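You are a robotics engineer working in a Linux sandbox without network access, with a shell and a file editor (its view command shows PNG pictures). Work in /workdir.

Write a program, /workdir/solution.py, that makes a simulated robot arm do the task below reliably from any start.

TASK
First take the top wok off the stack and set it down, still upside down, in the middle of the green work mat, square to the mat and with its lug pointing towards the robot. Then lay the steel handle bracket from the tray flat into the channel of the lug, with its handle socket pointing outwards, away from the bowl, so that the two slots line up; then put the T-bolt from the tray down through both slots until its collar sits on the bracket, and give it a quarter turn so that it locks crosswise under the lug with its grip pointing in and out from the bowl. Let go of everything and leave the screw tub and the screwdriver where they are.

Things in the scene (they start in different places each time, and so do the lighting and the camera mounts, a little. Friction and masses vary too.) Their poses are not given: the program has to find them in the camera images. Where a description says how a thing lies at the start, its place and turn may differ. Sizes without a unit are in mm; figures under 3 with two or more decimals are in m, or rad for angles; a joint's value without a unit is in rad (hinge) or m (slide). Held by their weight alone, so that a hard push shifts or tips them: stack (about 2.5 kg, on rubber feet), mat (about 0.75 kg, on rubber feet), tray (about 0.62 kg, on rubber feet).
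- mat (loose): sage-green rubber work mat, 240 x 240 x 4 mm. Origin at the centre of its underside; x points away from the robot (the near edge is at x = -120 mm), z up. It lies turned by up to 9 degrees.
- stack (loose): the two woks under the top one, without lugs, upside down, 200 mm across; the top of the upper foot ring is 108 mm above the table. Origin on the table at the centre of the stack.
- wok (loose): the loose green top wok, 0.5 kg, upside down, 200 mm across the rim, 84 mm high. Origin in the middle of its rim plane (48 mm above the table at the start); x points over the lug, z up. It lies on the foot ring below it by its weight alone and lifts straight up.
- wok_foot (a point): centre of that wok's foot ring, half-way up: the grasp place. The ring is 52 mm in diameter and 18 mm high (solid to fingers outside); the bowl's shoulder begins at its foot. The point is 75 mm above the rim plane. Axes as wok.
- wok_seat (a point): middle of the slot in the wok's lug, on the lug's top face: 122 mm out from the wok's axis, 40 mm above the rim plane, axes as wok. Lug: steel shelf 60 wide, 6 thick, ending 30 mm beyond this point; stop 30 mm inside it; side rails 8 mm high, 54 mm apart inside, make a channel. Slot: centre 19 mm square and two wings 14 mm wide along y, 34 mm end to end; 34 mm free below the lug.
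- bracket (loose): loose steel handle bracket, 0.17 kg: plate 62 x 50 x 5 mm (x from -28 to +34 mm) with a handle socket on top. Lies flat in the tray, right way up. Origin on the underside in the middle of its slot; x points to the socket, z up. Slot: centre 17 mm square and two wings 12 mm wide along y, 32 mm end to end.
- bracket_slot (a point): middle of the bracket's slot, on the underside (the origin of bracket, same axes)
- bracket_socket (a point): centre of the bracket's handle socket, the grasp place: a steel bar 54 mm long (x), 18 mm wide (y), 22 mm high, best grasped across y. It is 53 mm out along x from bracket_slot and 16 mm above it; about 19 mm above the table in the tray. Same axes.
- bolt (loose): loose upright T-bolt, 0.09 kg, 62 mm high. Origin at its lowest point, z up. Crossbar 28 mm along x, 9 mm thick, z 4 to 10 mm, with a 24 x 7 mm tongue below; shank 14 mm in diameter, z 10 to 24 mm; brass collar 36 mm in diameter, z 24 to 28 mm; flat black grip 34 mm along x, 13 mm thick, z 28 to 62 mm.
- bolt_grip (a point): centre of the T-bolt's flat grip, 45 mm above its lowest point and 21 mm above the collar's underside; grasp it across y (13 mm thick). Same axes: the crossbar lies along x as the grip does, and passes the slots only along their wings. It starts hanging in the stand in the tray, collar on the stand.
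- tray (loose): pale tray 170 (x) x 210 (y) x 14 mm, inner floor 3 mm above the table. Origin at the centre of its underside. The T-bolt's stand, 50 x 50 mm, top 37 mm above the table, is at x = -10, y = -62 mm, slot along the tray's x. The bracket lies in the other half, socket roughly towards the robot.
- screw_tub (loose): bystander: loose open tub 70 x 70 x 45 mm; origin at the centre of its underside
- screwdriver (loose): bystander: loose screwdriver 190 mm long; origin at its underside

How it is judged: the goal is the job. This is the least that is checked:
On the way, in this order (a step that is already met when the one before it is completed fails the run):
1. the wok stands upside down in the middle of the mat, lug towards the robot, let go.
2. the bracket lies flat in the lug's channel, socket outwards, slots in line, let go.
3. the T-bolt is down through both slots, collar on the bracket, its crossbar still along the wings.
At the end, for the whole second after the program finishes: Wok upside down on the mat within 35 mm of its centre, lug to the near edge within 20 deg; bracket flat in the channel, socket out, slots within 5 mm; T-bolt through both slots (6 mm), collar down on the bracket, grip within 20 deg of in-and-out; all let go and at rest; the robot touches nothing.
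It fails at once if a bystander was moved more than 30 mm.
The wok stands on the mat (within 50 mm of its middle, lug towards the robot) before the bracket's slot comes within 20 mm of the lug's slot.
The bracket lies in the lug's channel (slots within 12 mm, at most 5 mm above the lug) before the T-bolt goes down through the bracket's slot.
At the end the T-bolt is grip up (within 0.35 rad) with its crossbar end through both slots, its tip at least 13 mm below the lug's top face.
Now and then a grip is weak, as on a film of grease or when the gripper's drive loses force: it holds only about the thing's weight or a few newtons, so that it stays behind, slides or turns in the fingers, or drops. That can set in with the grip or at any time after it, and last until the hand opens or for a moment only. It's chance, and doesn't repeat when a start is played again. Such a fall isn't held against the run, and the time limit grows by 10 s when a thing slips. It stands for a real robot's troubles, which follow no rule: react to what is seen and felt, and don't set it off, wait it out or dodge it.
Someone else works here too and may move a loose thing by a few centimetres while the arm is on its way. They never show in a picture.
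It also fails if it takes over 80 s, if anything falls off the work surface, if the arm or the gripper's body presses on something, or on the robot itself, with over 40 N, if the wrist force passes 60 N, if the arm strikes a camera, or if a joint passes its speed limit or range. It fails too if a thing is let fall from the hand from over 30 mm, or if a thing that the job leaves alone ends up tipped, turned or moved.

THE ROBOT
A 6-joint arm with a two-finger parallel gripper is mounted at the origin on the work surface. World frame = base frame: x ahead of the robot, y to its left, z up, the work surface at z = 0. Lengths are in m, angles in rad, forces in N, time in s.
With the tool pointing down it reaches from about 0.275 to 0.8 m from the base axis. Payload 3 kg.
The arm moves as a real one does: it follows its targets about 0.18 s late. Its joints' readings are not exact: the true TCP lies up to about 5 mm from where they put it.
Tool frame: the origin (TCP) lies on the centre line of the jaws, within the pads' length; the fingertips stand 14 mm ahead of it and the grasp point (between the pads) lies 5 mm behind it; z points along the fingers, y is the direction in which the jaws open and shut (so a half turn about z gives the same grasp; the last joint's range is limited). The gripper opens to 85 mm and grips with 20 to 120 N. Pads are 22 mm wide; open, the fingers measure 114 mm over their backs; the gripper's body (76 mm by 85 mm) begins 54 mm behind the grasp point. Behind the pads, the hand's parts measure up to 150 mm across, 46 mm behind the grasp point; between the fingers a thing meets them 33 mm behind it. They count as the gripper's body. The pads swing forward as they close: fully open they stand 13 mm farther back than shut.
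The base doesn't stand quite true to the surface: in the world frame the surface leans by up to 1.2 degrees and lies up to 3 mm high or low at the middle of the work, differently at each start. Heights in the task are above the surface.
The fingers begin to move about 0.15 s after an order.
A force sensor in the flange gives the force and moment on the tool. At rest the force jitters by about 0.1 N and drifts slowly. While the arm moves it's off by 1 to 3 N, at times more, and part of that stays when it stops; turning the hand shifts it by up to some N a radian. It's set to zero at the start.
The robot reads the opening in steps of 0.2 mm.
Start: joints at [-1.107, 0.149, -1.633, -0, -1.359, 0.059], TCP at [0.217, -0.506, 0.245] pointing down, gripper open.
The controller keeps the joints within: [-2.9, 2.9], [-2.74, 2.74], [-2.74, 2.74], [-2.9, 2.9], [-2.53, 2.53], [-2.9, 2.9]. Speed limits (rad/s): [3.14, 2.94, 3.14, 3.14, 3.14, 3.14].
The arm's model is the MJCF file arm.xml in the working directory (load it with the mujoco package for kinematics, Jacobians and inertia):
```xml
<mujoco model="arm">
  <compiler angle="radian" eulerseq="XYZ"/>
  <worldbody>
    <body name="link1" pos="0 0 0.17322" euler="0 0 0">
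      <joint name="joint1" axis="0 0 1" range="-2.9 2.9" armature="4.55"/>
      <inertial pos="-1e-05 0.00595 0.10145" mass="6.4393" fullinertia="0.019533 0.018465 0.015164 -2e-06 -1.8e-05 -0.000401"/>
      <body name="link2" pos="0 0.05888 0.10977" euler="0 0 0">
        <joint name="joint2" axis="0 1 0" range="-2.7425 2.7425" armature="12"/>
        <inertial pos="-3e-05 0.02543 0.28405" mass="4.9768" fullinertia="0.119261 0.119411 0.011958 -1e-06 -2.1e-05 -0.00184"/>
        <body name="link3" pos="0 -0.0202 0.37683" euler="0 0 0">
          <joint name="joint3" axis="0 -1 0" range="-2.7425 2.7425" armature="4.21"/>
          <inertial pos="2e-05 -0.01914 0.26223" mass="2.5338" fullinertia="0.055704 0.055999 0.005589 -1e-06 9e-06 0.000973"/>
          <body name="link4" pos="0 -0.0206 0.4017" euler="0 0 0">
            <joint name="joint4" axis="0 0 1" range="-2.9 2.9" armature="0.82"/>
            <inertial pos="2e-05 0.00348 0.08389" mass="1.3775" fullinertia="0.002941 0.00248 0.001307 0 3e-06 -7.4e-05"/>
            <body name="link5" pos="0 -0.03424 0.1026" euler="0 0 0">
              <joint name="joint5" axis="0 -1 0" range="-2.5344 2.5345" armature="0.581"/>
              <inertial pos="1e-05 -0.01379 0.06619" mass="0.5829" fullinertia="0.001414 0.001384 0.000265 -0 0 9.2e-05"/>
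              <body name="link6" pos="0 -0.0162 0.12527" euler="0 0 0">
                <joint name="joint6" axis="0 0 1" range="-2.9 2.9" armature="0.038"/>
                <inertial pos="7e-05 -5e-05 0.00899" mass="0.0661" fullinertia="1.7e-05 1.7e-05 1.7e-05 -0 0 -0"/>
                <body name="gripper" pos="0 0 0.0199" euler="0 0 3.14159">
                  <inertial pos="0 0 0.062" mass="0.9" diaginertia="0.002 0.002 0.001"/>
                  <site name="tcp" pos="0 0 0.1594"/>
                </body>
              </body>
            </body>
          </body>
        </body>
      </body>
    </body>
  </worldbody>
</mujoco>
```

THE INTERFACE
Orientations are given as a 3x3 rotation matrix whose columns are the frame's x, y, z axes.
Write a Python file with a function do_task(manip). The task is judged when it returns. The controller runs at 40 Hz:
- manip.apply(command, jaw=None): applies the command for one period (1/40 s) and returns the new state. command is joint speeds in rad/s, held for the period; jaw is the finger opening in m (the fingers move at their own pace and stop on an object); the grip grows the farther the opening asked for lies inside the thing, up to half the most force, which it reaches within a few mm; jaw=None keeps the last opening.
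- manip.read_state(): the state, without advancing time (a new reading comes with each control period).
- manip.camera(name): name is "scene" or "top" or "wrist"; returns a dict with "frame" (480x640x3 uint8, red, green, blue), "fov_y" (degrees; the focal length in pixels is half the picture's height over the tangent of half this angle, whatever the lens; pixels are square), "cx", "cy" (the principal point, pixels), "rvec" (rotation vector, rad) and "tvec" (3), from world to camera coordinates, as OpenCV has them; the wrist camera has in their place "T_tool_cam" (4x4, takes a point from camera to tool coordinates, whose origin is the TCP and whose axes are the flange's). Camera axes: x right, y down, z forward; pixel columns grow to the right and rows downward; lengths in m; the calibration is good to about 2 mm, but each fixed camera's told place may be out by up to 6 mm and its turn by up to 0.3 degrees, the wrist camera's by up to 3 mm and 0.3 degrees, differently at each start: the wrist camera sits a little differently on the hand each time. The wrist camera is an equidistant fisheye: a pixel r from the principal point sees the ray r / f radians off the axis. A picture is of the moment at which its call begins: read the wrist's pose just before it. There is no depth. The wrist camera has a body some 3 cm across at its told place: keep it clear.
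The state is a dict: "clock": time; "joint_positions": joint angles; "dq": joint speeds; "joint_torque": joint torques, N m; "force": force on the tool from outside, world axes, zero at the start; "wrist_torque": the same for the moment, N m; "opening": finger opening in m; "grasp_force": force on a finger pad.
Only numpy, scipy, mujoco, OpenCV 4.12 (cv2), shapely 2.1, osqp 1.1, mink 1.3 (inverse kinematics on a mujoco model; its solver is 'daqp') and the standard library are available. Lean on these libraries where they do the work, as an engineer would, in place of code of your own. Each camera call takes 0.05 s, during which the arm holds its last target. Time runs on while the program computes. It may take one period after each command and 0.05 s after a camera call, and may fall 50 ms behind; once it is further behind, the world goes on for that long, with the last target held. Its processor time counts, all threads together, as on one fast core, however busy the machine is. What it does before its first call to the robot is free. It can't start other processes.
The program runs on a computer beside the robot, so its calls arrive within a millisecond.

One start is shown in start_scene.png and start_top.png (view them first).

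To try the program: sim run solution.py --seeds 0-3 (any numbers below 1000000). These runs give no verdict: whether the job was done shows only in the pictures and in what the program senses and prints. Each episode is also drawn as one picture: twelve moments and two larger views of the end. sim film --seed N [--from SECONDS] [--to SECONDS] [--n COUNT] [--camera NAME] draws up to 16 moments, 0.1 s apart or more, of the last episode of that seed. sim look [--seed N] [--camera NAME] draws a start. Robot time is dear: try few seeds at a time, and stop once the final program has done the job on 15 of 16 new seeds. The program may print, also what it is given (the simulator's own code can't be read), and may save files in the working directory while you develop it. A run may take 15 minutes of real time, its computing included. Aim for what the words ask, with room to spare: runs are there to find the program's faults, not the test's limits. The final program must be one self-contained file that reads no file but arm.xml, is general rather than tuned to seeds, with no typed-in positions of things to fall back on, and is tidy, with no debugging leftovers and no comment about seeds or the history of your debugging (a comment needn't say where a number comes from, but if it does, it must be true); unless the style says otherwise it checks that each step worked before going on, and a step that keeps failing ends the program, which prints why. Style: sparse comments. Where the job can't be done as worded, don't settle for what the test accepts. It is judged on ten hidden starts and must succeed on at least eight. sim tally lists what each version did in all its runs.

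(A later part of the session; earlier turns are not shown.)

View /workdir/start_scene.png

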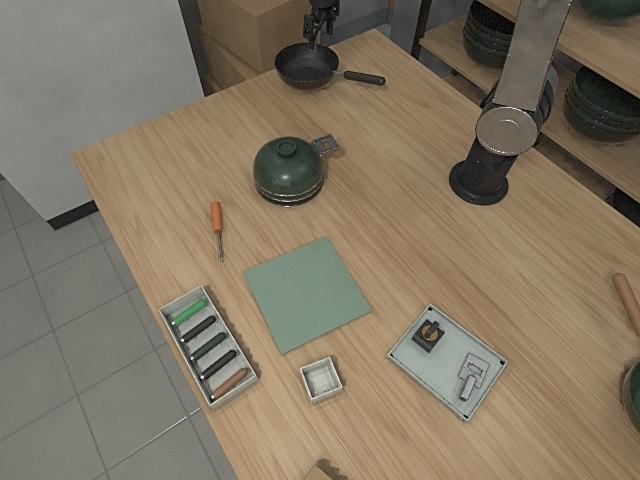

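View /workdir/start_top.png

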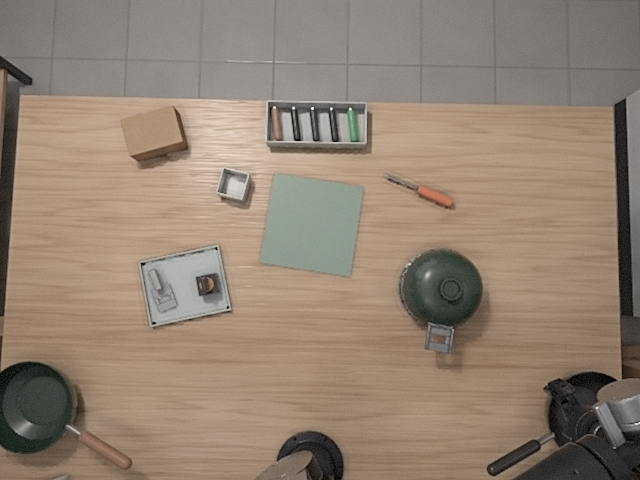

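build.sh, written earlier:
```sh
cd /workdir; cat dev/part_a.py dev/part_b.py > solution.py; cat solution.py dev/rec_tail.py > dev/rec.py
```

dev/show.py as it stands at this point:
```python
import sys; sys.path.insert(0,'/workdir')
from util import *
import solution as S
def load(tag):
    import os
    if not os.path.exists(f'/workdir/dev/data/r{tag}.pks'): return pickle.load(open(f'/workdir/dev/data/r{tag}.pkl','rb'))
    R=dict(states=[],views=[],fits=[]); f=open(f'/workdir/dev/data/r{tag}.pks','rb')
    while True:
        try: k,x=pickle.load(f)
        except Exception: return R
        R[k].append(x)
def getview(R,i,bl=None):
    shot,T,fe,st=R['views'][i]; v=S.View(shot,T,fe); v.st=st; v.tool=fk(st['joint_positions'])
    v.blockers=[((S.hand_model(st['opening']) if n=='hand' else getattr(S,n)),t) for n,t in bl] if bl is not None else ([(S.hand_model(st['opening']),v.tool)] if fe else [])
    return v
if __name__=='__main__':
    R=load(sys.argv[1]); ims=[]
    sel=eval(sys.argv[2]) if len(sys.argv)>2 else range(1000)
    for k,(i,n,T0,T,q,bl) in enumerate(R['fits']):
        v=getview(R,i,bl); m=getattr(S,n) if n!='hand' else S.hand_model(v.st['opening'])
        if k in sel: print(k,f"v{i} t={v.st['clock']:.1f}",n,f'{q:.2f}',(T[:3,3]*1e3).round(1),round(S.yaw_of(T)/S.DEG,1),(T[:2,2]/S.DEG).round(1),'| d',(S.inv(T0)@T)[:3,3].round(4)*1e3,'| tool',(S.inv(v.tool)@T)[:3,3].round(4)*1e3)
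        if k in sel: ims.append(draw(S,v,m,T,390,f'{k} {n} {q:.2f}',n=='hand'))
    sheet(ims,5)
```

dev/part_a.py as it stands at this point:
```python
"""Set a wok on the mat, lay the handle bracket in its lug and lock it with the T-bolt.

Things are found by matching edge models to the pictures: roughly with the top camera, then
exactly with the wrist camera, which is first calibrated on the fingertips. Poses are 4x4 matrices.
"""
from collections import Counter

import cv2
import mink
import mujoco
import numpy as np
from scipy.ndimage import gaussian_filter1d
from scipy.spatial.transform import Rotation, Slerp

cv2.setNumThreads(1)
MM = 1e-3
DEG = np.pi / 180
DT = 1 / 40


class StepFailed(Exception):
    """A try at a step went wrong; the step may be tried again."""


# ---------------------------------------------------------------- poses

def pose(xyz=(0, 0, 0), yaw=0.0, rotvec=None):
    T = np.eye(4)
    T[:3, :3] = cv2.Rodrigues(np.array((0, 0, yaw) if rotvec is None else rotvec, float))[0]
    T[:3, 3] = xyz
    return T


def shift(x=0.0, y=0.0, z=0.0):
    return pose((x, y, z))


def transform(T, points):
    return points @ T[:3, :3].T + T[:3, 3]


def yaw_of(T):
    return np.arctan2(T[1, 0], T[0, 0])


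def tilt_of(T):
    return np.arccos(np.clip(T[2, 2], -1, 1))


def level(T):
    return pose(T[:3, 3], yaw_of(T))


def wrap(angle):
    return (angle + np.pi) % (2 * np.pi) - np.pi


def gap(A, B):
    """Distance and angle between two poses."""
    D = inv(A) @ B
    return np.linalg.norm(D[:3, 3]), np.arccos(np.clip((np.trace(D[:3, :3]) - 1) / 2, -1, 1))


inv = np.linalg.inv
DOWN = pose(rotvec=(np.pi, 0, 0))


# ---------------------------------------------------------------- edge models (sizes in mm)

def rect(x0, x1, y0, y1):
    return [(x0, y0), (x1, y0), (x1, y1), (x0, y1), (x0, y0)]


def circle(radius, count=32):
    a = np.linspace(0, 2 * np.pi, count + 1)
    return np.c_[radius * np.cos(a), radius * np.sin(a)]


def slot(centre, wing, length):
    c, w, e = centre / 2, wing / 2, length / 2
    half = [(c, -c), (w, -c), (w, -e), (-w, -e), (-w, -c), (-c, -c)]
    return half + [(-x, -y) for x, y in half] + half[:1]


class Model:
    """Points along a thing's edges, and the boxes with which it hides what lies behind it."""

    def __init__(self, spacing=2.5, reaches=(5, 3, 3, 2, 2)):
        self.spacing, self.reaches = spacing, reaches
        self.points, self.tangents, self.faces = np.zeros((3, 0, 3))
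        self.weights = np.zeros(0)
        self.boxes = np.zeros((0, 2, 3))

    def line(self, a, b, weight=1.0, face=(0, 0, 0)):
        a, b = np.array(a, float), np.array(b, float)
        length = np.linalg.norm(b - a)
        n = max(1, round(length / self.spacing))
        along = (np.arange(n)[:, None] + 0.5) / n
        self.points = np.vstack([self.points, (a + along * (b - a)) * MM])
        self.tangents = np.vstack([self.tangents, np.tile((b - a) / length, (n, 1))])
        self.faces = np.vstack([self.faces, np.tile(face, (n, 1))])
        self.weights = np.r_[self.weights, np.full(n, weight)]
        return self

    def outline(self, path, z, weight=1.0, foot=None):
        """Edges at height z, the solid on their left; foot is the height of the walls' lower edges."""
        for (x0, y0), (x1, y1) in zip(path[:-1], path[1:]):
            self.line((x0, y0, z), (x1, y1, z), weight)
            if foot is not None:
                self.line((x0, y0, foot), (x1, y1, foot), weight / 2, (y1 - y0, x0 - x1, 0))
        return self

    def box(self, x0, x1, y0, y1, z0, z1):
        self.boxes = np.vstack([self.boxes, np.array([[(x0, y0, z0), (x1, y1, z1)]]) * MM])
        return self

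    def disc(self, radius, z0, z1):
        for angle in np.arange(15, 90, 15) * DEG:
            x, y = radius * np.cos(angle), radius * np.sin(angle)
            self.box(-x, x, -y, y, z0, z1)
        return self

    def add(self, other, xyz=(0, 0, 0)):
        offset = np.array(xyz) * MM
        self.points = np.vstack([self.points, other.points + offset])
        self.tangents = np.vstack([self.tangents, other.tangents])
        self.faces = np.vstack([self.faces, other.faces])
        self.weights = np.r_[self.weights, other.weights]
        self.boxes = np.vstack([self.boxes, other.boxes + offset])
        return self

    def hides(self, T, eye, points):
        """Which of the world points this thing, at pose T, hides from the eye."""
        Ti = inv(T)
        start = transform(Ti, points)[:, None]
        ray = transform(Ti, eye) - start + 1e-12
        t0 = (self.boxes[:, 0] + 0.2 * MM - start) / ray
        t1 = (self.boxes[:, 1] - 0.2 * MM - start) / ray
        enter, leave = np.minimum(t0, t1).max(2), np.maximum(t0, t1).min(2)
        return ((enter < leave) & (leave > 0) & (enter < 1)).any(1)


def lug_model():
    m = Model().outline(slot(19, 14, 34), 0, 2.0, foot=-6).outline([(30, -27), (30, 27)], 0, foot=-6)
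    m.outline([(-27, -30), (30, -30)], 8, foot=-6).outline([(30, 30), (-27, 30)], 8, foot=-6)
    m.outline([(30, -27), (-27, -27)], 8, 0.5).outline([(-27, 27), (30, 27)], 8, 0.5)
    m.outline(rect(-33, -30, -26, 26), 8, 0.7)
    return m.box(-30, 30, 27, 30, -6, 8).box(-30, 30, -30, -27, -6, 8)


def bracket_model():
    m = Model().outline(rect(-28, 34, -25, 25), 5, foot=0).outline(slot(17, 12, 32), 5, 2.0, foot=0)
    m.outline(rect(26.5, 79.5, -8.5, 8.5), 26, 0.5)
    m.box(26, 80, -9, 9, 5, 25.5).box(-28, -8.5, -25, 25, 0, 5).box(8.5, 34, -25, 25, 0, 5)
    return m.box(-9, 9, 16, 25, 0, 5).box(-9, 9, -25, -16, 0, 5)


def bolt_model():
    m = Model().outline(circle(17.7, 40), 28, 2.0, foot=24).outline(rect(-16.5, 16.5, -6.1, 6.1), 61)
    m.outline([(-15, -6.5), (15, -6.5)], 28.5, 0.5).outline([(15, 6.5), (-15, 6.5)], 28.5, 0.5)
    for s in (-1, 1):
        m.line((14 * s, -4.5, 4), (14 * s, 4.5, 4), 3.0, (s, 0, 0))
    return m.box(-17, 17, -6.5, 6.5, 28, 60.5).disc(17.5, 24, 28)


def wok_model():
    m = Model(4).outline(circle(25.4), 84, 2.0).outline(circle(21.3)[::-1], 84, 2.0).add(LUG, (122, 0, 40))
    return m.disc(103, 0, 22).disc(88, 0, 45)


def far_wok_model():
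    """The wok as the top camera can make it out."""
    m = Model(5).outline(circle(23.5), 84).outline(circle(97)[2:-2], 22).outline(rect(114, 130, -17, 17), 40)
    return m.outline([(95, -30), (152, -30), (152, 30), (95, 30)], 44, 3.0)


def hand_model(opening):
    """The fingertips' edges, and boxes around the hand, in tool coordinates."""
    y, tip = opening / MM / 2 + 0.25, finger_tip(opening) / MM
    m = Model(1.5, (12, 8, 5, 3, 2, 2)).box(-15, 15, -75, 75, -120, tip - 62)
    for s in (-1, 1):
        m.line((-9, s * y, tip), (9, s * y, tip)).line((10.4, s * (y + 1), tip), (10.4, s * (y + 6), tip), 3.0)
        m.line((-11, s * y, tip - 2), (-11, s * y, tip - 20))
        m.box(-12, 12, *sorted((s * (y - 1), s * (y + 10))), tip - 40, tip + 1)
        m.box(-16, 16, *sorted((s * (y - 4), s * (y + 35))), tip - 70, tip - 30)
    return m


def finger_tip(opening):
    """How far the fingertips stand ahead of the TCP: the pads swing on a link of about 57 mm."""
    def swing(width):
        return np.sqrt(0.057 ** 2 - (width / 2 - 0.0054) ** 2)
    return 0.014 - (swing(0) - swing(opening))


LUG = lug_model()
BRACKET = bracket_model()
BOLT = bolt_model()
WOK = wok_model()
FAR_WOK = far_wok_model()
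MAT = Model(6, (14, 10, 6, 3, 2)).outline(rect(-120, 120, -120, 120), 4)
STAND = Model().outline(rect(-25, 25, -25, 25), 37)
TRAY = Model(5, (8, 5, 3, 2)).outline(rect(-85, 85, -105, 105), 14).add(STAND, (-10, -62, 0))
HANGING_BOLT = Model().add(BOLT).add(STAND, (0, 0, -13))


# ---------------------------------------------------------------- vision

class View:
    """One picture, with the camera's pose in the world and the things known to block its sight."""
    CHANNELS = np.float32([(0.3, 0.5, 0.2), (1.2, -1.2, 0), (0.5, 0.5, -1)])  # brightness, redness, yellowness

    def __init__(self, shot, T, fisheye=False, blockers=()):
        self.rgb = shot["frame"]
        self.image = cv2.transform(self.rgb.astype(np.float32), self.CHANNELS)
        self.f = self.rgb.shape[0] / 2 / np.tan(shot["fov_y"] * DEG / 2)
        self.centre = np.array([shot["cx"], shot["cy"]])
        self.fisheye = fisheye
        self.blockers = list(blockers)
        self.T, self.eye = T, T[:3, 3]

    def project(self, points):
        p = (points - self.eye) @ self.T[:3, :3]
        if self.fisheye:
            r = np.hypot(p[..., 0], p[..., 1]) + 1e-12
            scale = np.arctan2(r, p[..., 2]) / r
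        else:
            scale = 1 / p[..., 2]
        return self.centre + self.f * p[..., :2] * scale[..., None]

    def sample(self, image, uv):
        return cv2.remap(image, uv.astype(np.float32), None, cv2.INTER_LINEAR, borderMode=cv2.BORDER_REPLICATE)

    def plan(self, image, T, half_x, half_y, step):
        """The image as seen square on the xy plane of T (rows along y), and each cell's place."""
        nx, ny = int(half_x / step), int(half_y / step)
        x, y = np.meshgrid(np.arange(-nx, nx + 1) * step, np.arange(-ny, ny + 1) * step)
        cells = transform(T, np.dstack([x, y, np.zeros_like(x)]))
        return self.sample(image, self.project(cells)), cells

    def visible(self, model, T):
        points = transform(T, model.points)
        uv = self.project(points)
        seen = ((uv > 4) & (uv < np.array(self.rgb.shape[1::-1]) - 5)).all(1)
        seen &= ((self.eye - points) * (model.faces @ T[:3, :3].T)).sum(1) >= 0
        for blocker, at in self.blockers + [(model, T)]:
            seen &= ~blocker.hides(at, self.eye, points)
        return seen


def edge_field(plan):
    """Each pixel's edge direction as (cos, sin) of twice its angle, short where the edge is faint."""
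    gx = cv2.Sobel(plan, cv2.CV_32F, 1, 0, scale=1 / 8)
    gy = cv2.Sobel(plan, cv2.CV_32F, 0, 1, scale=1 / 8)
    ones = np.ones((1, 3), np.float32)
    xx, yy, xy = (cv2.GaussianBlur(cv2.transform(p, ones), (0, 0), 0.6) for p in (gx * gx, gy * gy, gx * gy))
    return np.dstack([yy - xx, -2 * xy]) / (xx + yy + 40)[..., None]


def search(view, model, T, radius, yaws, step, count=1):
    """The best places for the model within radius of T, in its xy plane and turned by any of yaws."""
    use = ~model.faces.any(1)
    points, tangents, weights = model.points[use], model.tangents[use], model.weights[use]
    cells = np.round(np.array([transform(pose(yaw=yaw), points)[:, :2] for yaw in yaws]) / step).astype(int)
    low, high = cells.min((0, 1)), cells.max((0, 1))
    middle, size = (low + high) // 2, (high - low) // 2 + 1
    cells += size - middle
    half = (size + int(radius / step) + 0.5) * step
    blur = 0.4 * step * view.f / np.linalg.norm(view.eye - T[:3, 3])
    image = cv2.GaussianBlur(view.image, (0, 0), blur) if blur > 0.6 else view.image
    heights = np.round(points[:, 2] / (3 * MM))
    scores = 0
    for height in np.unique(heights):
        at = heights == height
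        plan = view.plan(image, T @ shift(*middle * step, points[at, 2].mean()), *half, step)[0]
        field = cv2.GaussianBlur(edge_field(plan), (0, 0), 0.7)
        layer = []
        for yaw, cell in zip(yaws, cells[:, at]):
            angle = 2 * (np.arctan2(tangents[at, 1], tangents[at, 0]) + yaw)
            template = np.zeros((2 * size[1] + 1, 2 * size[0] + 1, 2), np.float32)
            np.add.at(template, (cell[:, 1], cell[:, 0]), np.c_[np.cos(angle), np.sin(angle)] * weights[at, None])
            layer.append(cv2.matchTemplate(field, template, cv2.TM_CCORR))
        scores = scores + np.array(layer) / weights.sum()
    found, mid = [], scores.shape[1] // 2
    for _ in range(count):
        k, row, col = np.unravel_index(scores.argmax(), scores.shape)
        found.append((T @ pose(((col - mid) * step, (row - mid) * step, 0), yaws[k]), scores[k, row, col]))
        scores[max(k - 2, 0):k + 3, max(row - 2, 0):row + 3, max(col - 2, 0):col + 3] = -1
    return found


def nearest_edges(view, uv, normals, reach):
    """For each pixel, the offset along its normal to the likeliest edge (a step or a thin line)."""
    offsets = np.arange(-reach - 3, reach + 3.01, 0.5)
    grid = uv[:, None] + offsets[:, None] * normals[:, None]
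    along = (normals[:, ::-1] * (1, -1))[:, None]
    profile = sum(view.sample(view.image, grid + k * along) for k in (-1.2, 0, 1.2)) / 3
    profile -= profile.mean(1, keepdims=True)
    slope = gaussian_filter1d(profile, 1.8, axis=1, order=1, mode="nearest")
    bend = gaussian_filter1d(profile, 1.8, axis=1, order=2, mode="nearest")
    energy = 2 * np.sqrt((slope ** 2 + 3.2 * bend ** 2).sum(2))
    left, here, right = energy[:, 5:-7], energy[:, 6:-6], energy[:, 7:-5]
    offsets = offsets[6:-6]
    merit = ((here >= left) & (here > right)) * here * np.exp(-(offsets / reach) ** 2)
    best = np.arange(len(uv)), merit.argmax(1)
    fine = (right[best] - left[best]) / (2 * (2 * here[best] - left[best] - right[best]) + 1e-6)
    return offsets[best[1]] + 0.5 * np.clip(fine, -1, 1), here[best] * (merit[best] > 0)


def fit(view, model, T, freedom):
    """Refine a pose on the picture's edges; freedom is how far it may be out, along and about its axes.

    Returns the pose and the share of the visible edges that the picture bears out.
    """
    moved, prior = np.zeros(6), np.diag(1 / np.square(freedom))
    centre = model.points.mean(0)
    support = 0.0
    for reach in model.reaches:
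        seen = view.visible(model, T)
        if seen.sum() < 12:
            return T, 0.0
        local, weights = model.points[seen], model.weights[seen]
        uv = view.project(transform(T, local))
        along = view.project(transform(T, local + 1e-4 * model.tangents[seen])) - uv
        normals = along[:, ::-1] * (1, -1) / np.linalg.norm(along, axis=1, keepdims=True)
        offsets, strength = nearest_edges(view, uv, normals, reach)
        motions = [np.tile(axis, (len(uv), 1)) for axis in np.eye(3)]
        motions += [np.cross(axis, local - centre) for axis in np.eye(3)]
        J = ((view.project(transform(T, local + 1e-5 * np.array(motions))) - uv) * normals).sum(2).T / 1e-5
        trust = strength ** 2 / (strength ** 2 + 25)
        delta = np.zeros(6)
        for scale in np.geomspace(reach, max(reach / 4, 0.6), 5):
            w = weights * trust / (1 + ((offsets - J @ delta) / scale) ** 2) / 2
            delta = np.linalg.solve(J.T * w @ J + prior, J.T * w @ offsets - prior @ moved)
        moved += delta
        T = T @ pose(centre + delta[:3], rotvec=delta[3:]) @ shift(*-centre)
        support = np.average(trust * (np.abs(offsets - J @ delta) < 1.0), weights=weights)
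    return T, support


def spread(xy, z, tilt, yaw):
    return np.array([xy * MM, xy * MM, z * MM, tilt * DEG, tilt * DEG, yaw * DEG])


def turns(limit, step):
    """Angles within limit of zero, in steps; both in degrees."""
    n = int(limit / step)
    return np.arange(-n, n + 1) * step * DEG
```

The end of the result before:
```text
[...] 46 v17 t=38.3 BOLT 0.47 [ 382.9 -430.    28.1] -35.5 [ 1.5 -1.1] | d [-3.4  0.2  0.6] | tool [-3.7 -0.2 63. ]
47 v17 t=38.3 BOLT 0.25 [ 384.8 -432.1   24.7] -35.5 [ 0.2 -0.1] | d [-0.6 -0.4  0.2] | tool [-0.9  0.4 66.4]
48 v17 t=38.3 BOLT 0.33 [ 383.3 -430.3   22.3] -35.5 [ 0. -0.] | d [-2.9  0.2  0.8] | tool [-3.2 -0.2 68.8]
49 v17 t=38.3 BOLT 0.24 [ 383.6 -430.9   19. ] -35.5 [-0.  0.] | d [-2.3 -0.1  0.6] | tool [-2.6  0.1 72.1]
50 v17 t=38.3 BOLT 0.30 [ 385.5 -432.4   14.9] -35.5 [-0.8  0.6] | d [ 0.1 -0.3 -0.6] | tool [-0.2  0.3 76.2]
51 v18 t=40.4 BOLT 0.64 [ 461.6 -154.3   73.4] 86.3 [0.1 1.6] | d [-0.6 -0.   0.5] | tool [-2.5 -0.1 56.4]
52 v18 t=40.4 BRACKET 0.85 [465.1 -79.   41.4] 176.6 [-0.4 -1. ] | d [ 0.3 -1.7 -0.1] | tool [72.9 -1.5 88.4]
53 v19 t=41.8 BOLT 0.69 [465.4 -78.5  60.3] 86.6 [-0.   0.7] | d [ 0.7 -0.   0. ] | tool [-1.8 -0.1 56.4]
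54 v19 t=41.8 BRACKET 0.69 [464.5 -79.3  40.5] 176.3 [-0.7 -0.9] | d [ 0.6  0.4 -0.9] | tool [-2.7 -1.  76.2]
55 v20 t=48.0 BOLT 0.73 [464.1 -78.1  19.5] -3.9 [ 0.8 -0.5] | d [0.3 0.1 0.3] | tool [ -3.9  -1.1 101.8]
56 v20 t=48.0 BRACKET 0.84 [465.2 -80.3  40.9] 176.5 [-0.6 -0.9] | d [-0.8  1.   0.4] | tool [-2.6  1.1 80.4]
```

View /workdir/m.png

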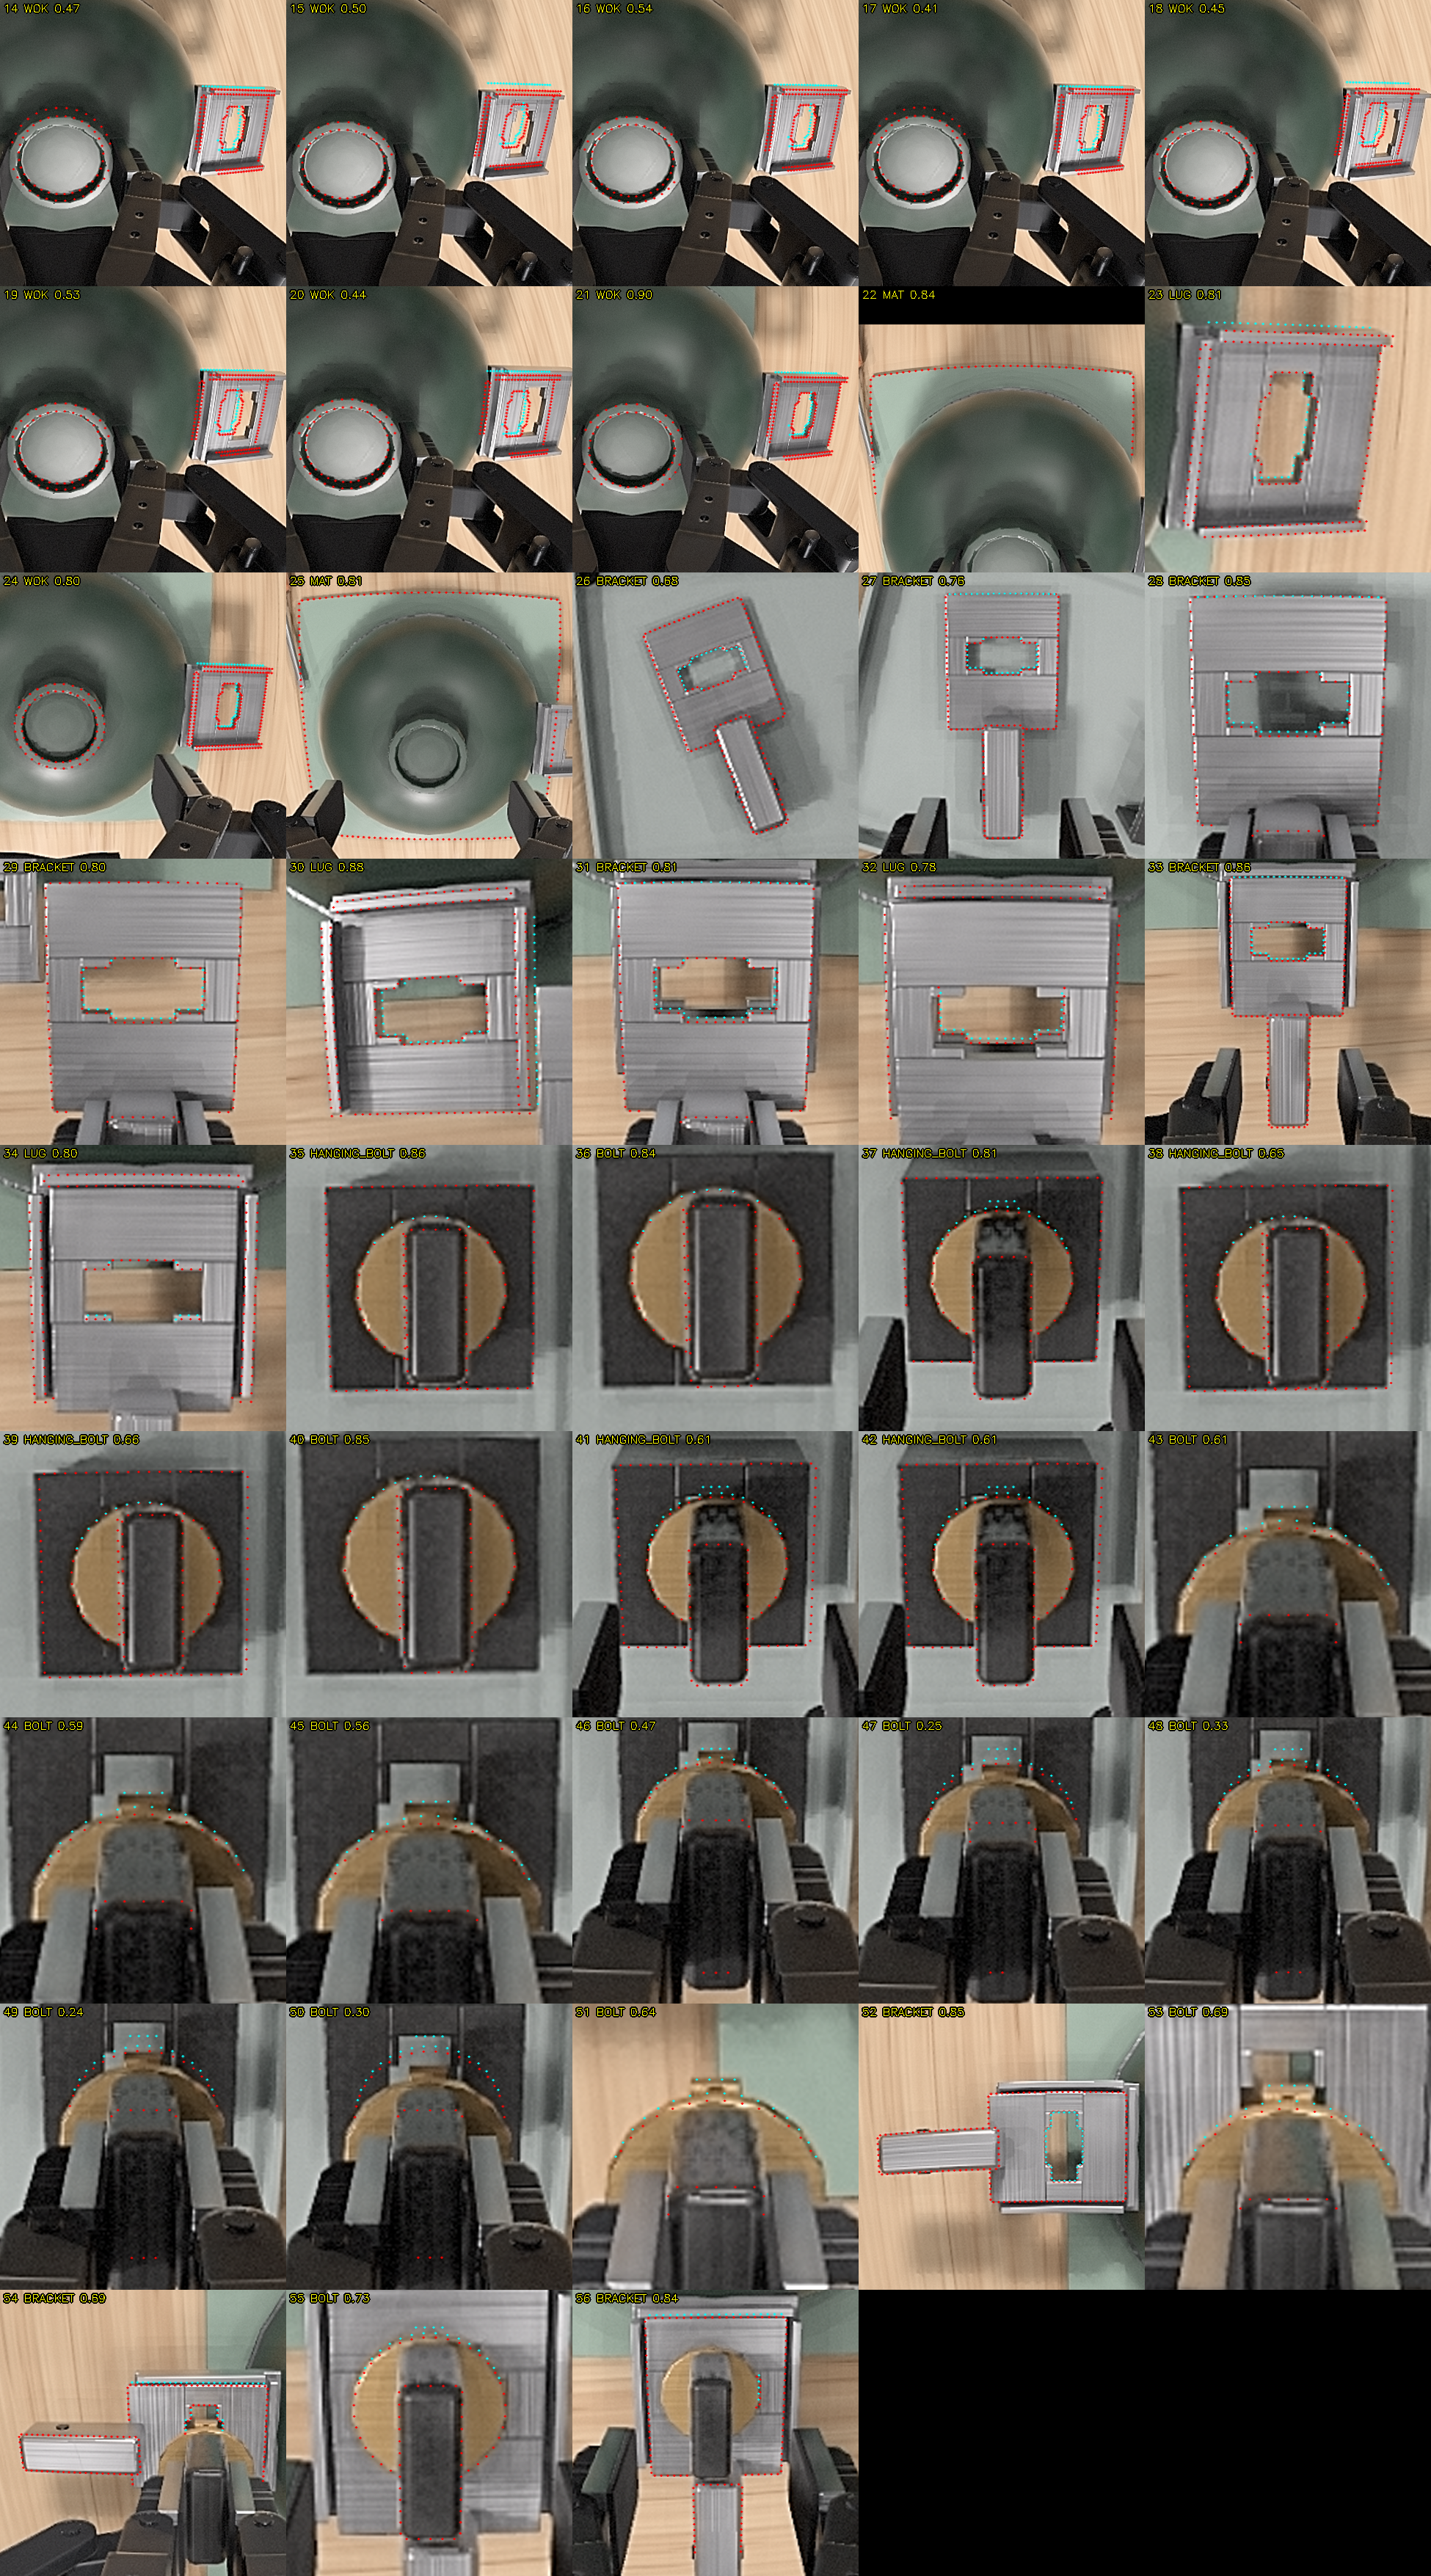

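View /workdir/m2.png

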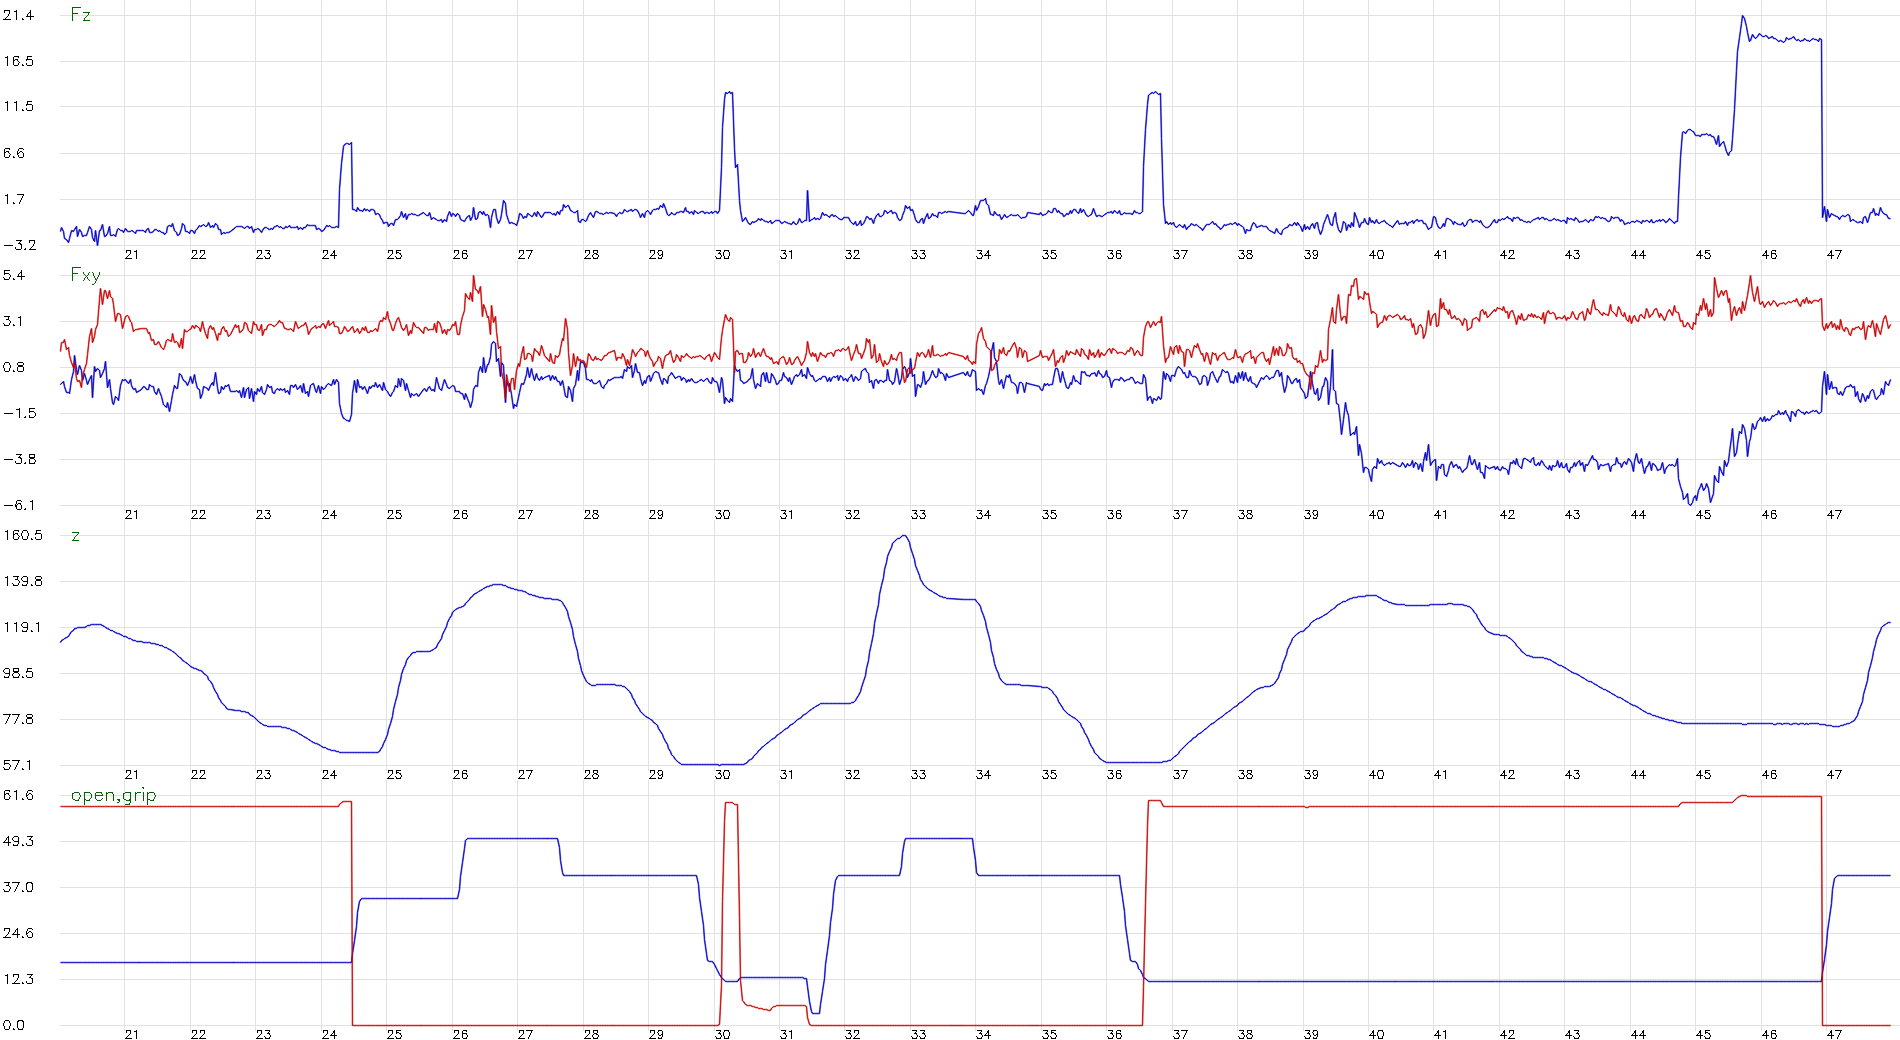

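```bash
cd /workdir; cat > dev/ed.py <<'E'
def sub(f,*pairs):
    f='/workdir/dev/'+f; s=open(f).read()
    for a,b in pairs:
        assert a in s,(f,a); s=s.replace(a,b)
    open(f,'w').write(s)
def between(f,a,b,new):
    f='/workdir/dev/'+f; s=open(f).read(); i=s.index(a); j=s.index(b,i) if b else len(s); open(f,'w').write(s[:i]+new+s[j:])
E
cd dev; python - <<'E'
from ed import *
sub('part_a.py',
('''reaches=(5, 3, 3, 2, 2)):
        self.spacing, self.reaches = spacing, reaches
''','''reaches=(5, 3, 3, 2, 2), channels=(1, 1, 1)):
        self.spacing, self.reaches, self.channels = spacing, reaches, np.float32(channels)
'''),
("MAT = Model(6, (14, 10, 6, 3, 2))","MAT = Model(6, (14, 10, 6, 3, 2), channels=(0.1, 1, 0.5))"),
('''        seen &= ((self.eye - points) * (model.faces @ T[:3, :3].T)).sum(1) >= 0
        for blocker, at in self.blockers + [(model, T)]:
            seen &= ~blocker.hides(at, self.eye, points)
        return seen
''','''        seen &= ((self.eye - points) * (model.faces @ T[:3, :3].T)).sum(1) >= 0
        return seen & ~self.blocked(points) & ~model.hides(T, self.eye, points)

    def blocked(self, points):
        hidden = np.zeros(len(points), bool)
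        for blocker, T in self.blockers:
            hidden |= blocker.hides(T, self.eye, points)
        return hidden
'''),
('''        plan = view.plan(image, T @ shift(*middle * step, points[at, 2].mean()), *half, step)[0]
        field = cv2.GaussianBlur(edge_field(plan), (0, 0), 0.7)
''','''        plan, places = view.plan(image, T @ shift(*middle * step, points[at, 2].mean()), *half, step)
        coarse = cv2.resize(places, (32, 32))
        clear = np.float32(~view.blocked(coarse.reshape(-1, 3))).reshape(32, 32)
        field = edge_field(plan * model.channels) * cv2.resize(clear, plan.shape[1::-1])[..., None]
        field = cv2.GaussianBlur(field, (0, 0), 0.7)
'''),
("def nearest_edges(view, uv, normals, reach):","def nearest_edges(view, uv, normals, reach, channels):"),
("for k in (-1.2, 0, 1.2)) / 3","for k in (-1.2, 0, 1.2)) * channels / 3"),
("nearest_edges(view, uv, normals, reach)\n        motions","nearest_edges(view, uv, normals, reach, model.channels)\n        motions"))
E
sh build.sh; cat > t6.py <<'E'
from show import *
for tag in ('7045','0659'):
    R=load(tag)
    for k,(i,n,T0,T,q,bl) in enumerate(R['fits']):
        if n=='MAT' and i>0:
            v=getview(R,i,bl); t=time.time(); r=[]
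            for d in ((0,0),(.03,0),(-.02,.03)):
                try: X=S.find('m',v,S.MAT,S.shift(*d)@T0,turn=16); r.append(((X[:3,3]*1e3).round(1),round(S.fit(v,S.MAT,X,S.RESTING)[1],2)))
                except Exception as e: r.append(e)
            print(tag,k,r,round(time.time()-t,2))
R=load('0659')
R0=pickle.load(open('data/r7045.pkl','rb'))
def mk(rt,rf,zf,gx,gz):
    m=S.Model().outline(S.circle(rt,40),28,2.0); n=len(m.points)
    f=S.Model().outline(S.circle(rf,40),28,2.0,foot=zf); k=f.faces.any(1)
    for a in('points','tangents','faces','weights'): setattr(f,a,getattr(f,a)[k])
    m.add(f).outline(S.rect(-gx,gx,-6.1,6.1),gz)
    for s in(-1,1): m.line((14*s,-4.5,4),(14*s,4.5,4),3.,(s,0,0))
    return m.box(-17,17,-6.5,6.5,28,60).disc(17.2,24,28)
cases=[(R,43),(R,51),(R,53),(R0,27),(R0,61),(R0,91)]
for p in [(17.7,17.7,24,16.5,61),(17.5,17.5,24,16.5,61),(17.6,17.3,24,16.5,61),(17.6,17.6,25,16.5,61),(17.6,17.6,24,16.2,61.5),(17.6,17.6,24,16.8,60.5)]:
    m=mk(*p); o=[]
    for RR,k in cases:
        i,n,T0,T,q,bl=RR['fits'][k]; v=getview(RR,i,bl[:1]); X=v.tool@S.shift(*(S.inv(v.tool)@T)[:3,3]+(.0004,0,-.0015))@S.DOWN
        for _ in range(2): X,q=S.fit(v,m,X,np.r_[.002,.001,.004,.002,.01,.003])
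        h=S.inv(v.tool)@X; o.append(f'{h[0,3]*1e3:.1f},{h[2,3]*1e3:.1f},{h[0,2]/S.DEG:.1f},{q:.2f}')
    print(p,o)
E
OMP_NUM_THREADS=1 python t6.py
```

```text
7045 11 [(array([622.7,  62.1,  -3.8]), np.float64(0.62)), (array([621.4,  62. ,  -3.7]), np.float64(0.61)), (array([621.4,  62. ,  -4.1]), np.float64(0.61))] 0.51
7045 12 [(array([622.7,  62.1,  -3.8]), np.float64(0.62)), (array([621.4,  62. ,  -3.7]), np.float64(0.61)), (array([621.4,  62. ,  -4.1]), np.float64(0.61))] 0.53
7045 23 [(array([622.8,  62.1,  -3.8]), np.float64(0.62)), (array([621.5,  62. ,  -3.4]), np.float64(0.61)), (array([621.5,  62. ,  -3.4]), np.float64(0.61))] 0.52
7045 24 [(array([622.8,  62.1,  -3.8]), np.float64(0.62)), (array([621.5,  62. ,  -3.4]), np.float64(0.61)), (array([621.5,  62. ,  -3.4]), np.float64(0.61))] 0.52
7045 37 [(array([621.4,  62.1,  -4.1]), np.float64(0.62)), (array([621.4,  62.1,  -4.1]), np.float64(0.62)), (array([621.4,  62.1,  -4.1]), np.float64(0.62))] 0.55
7045 38 [(array([621.4,  62.1,  -4.1]), np.float64(0.62)), (array([621.4,  62.1,  -4.1]), np.float64(0.62)), (array([621.4,  62.1,  -4.1]), np.float64(0.62))] 0.57
0659 22 [(array([584.1, -87.1,  -4.3]), np.float64(0.76)), (array([584.3, -87.1,  -4.7]), np.float64(0.75)), (array([584.2, -87.1,  -4.5]), np.float64(0.76))] 0.48
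0659 25 [(array([584.4, -87.1,  -4.1]), np.float64(0.73)), (array([584.4, -87.1,  -4.1]), np.float64(0.73)), (array([584.4, -87.1,  -4.1]), np.float64(0.73))] 0.57
(17.7, 17.7, 24, 16.5, 61) ['-1.4,55.5,1.1,0.59', '-1.4,53.9,0.6,0.61', '-1.0,54.6,-0.1,0.69', '0.4,52.9,0.9,0.64', '0.0,53.0,0.6,0.60', '0.3,52.2,0.6,0.60']
(17.5, 17.5, 24, 16.5, 61) ['-0.3,51.8,0.7,0.54', '-1.0,53.1,0.6,0.56', '-0.7,53.7,0.1,0.73', '0.8,51.7,1.0,0.61', '0.1,54.2,1.1,0.45', '0.7,51.1,0.8,0.52']
(17.6, 17.3, 24, 16.5, 61) ['-0.8,54.5,1.0,0.52', '-1.0,52.7,0.6,0.52', '-0.3,52.4,0.2,0.67', '1.3,50.4,1.0,0.62', '0.2,54.1,1.1,0.65', '0.7,52.4,0.9,0.46']
(17.6, 17.6, 25, 16.5, 61) ['-1.0,54.9,1.1,0.50', '-1.1,53.0,0.6,0.52', '-0.5,53.0,0.1,0.65', '1.0,51.6,1.0,0.63', '-0.1,54.9,1.1,0.62', '0.4,53.1,1.0,0.50']
(17.6, 17.6, 24, 16.2, 61.5) ['-1.4,55.6,1.1,0.56', '-1.3,53.7,0.6,0.57', '-0.8,54.1,0.0,0.71', '1.0,51.1,0.8,0.59', '0.0,53.1,0.8,0.60', '0.4,52.2,0.7,0.54']
(17.6, 17.6, 24, 16.8, 60.5) ['-1.2,54.8,1.0,0.57', '-0.6,52.0,0.3,0.52', '-0.3,52.6,-0.2,0.77', '0.2,53.3,1.0,0.55', '-0.4,54.7,1.1,0.59', '0.4,52.3,0.9,0.57']
```

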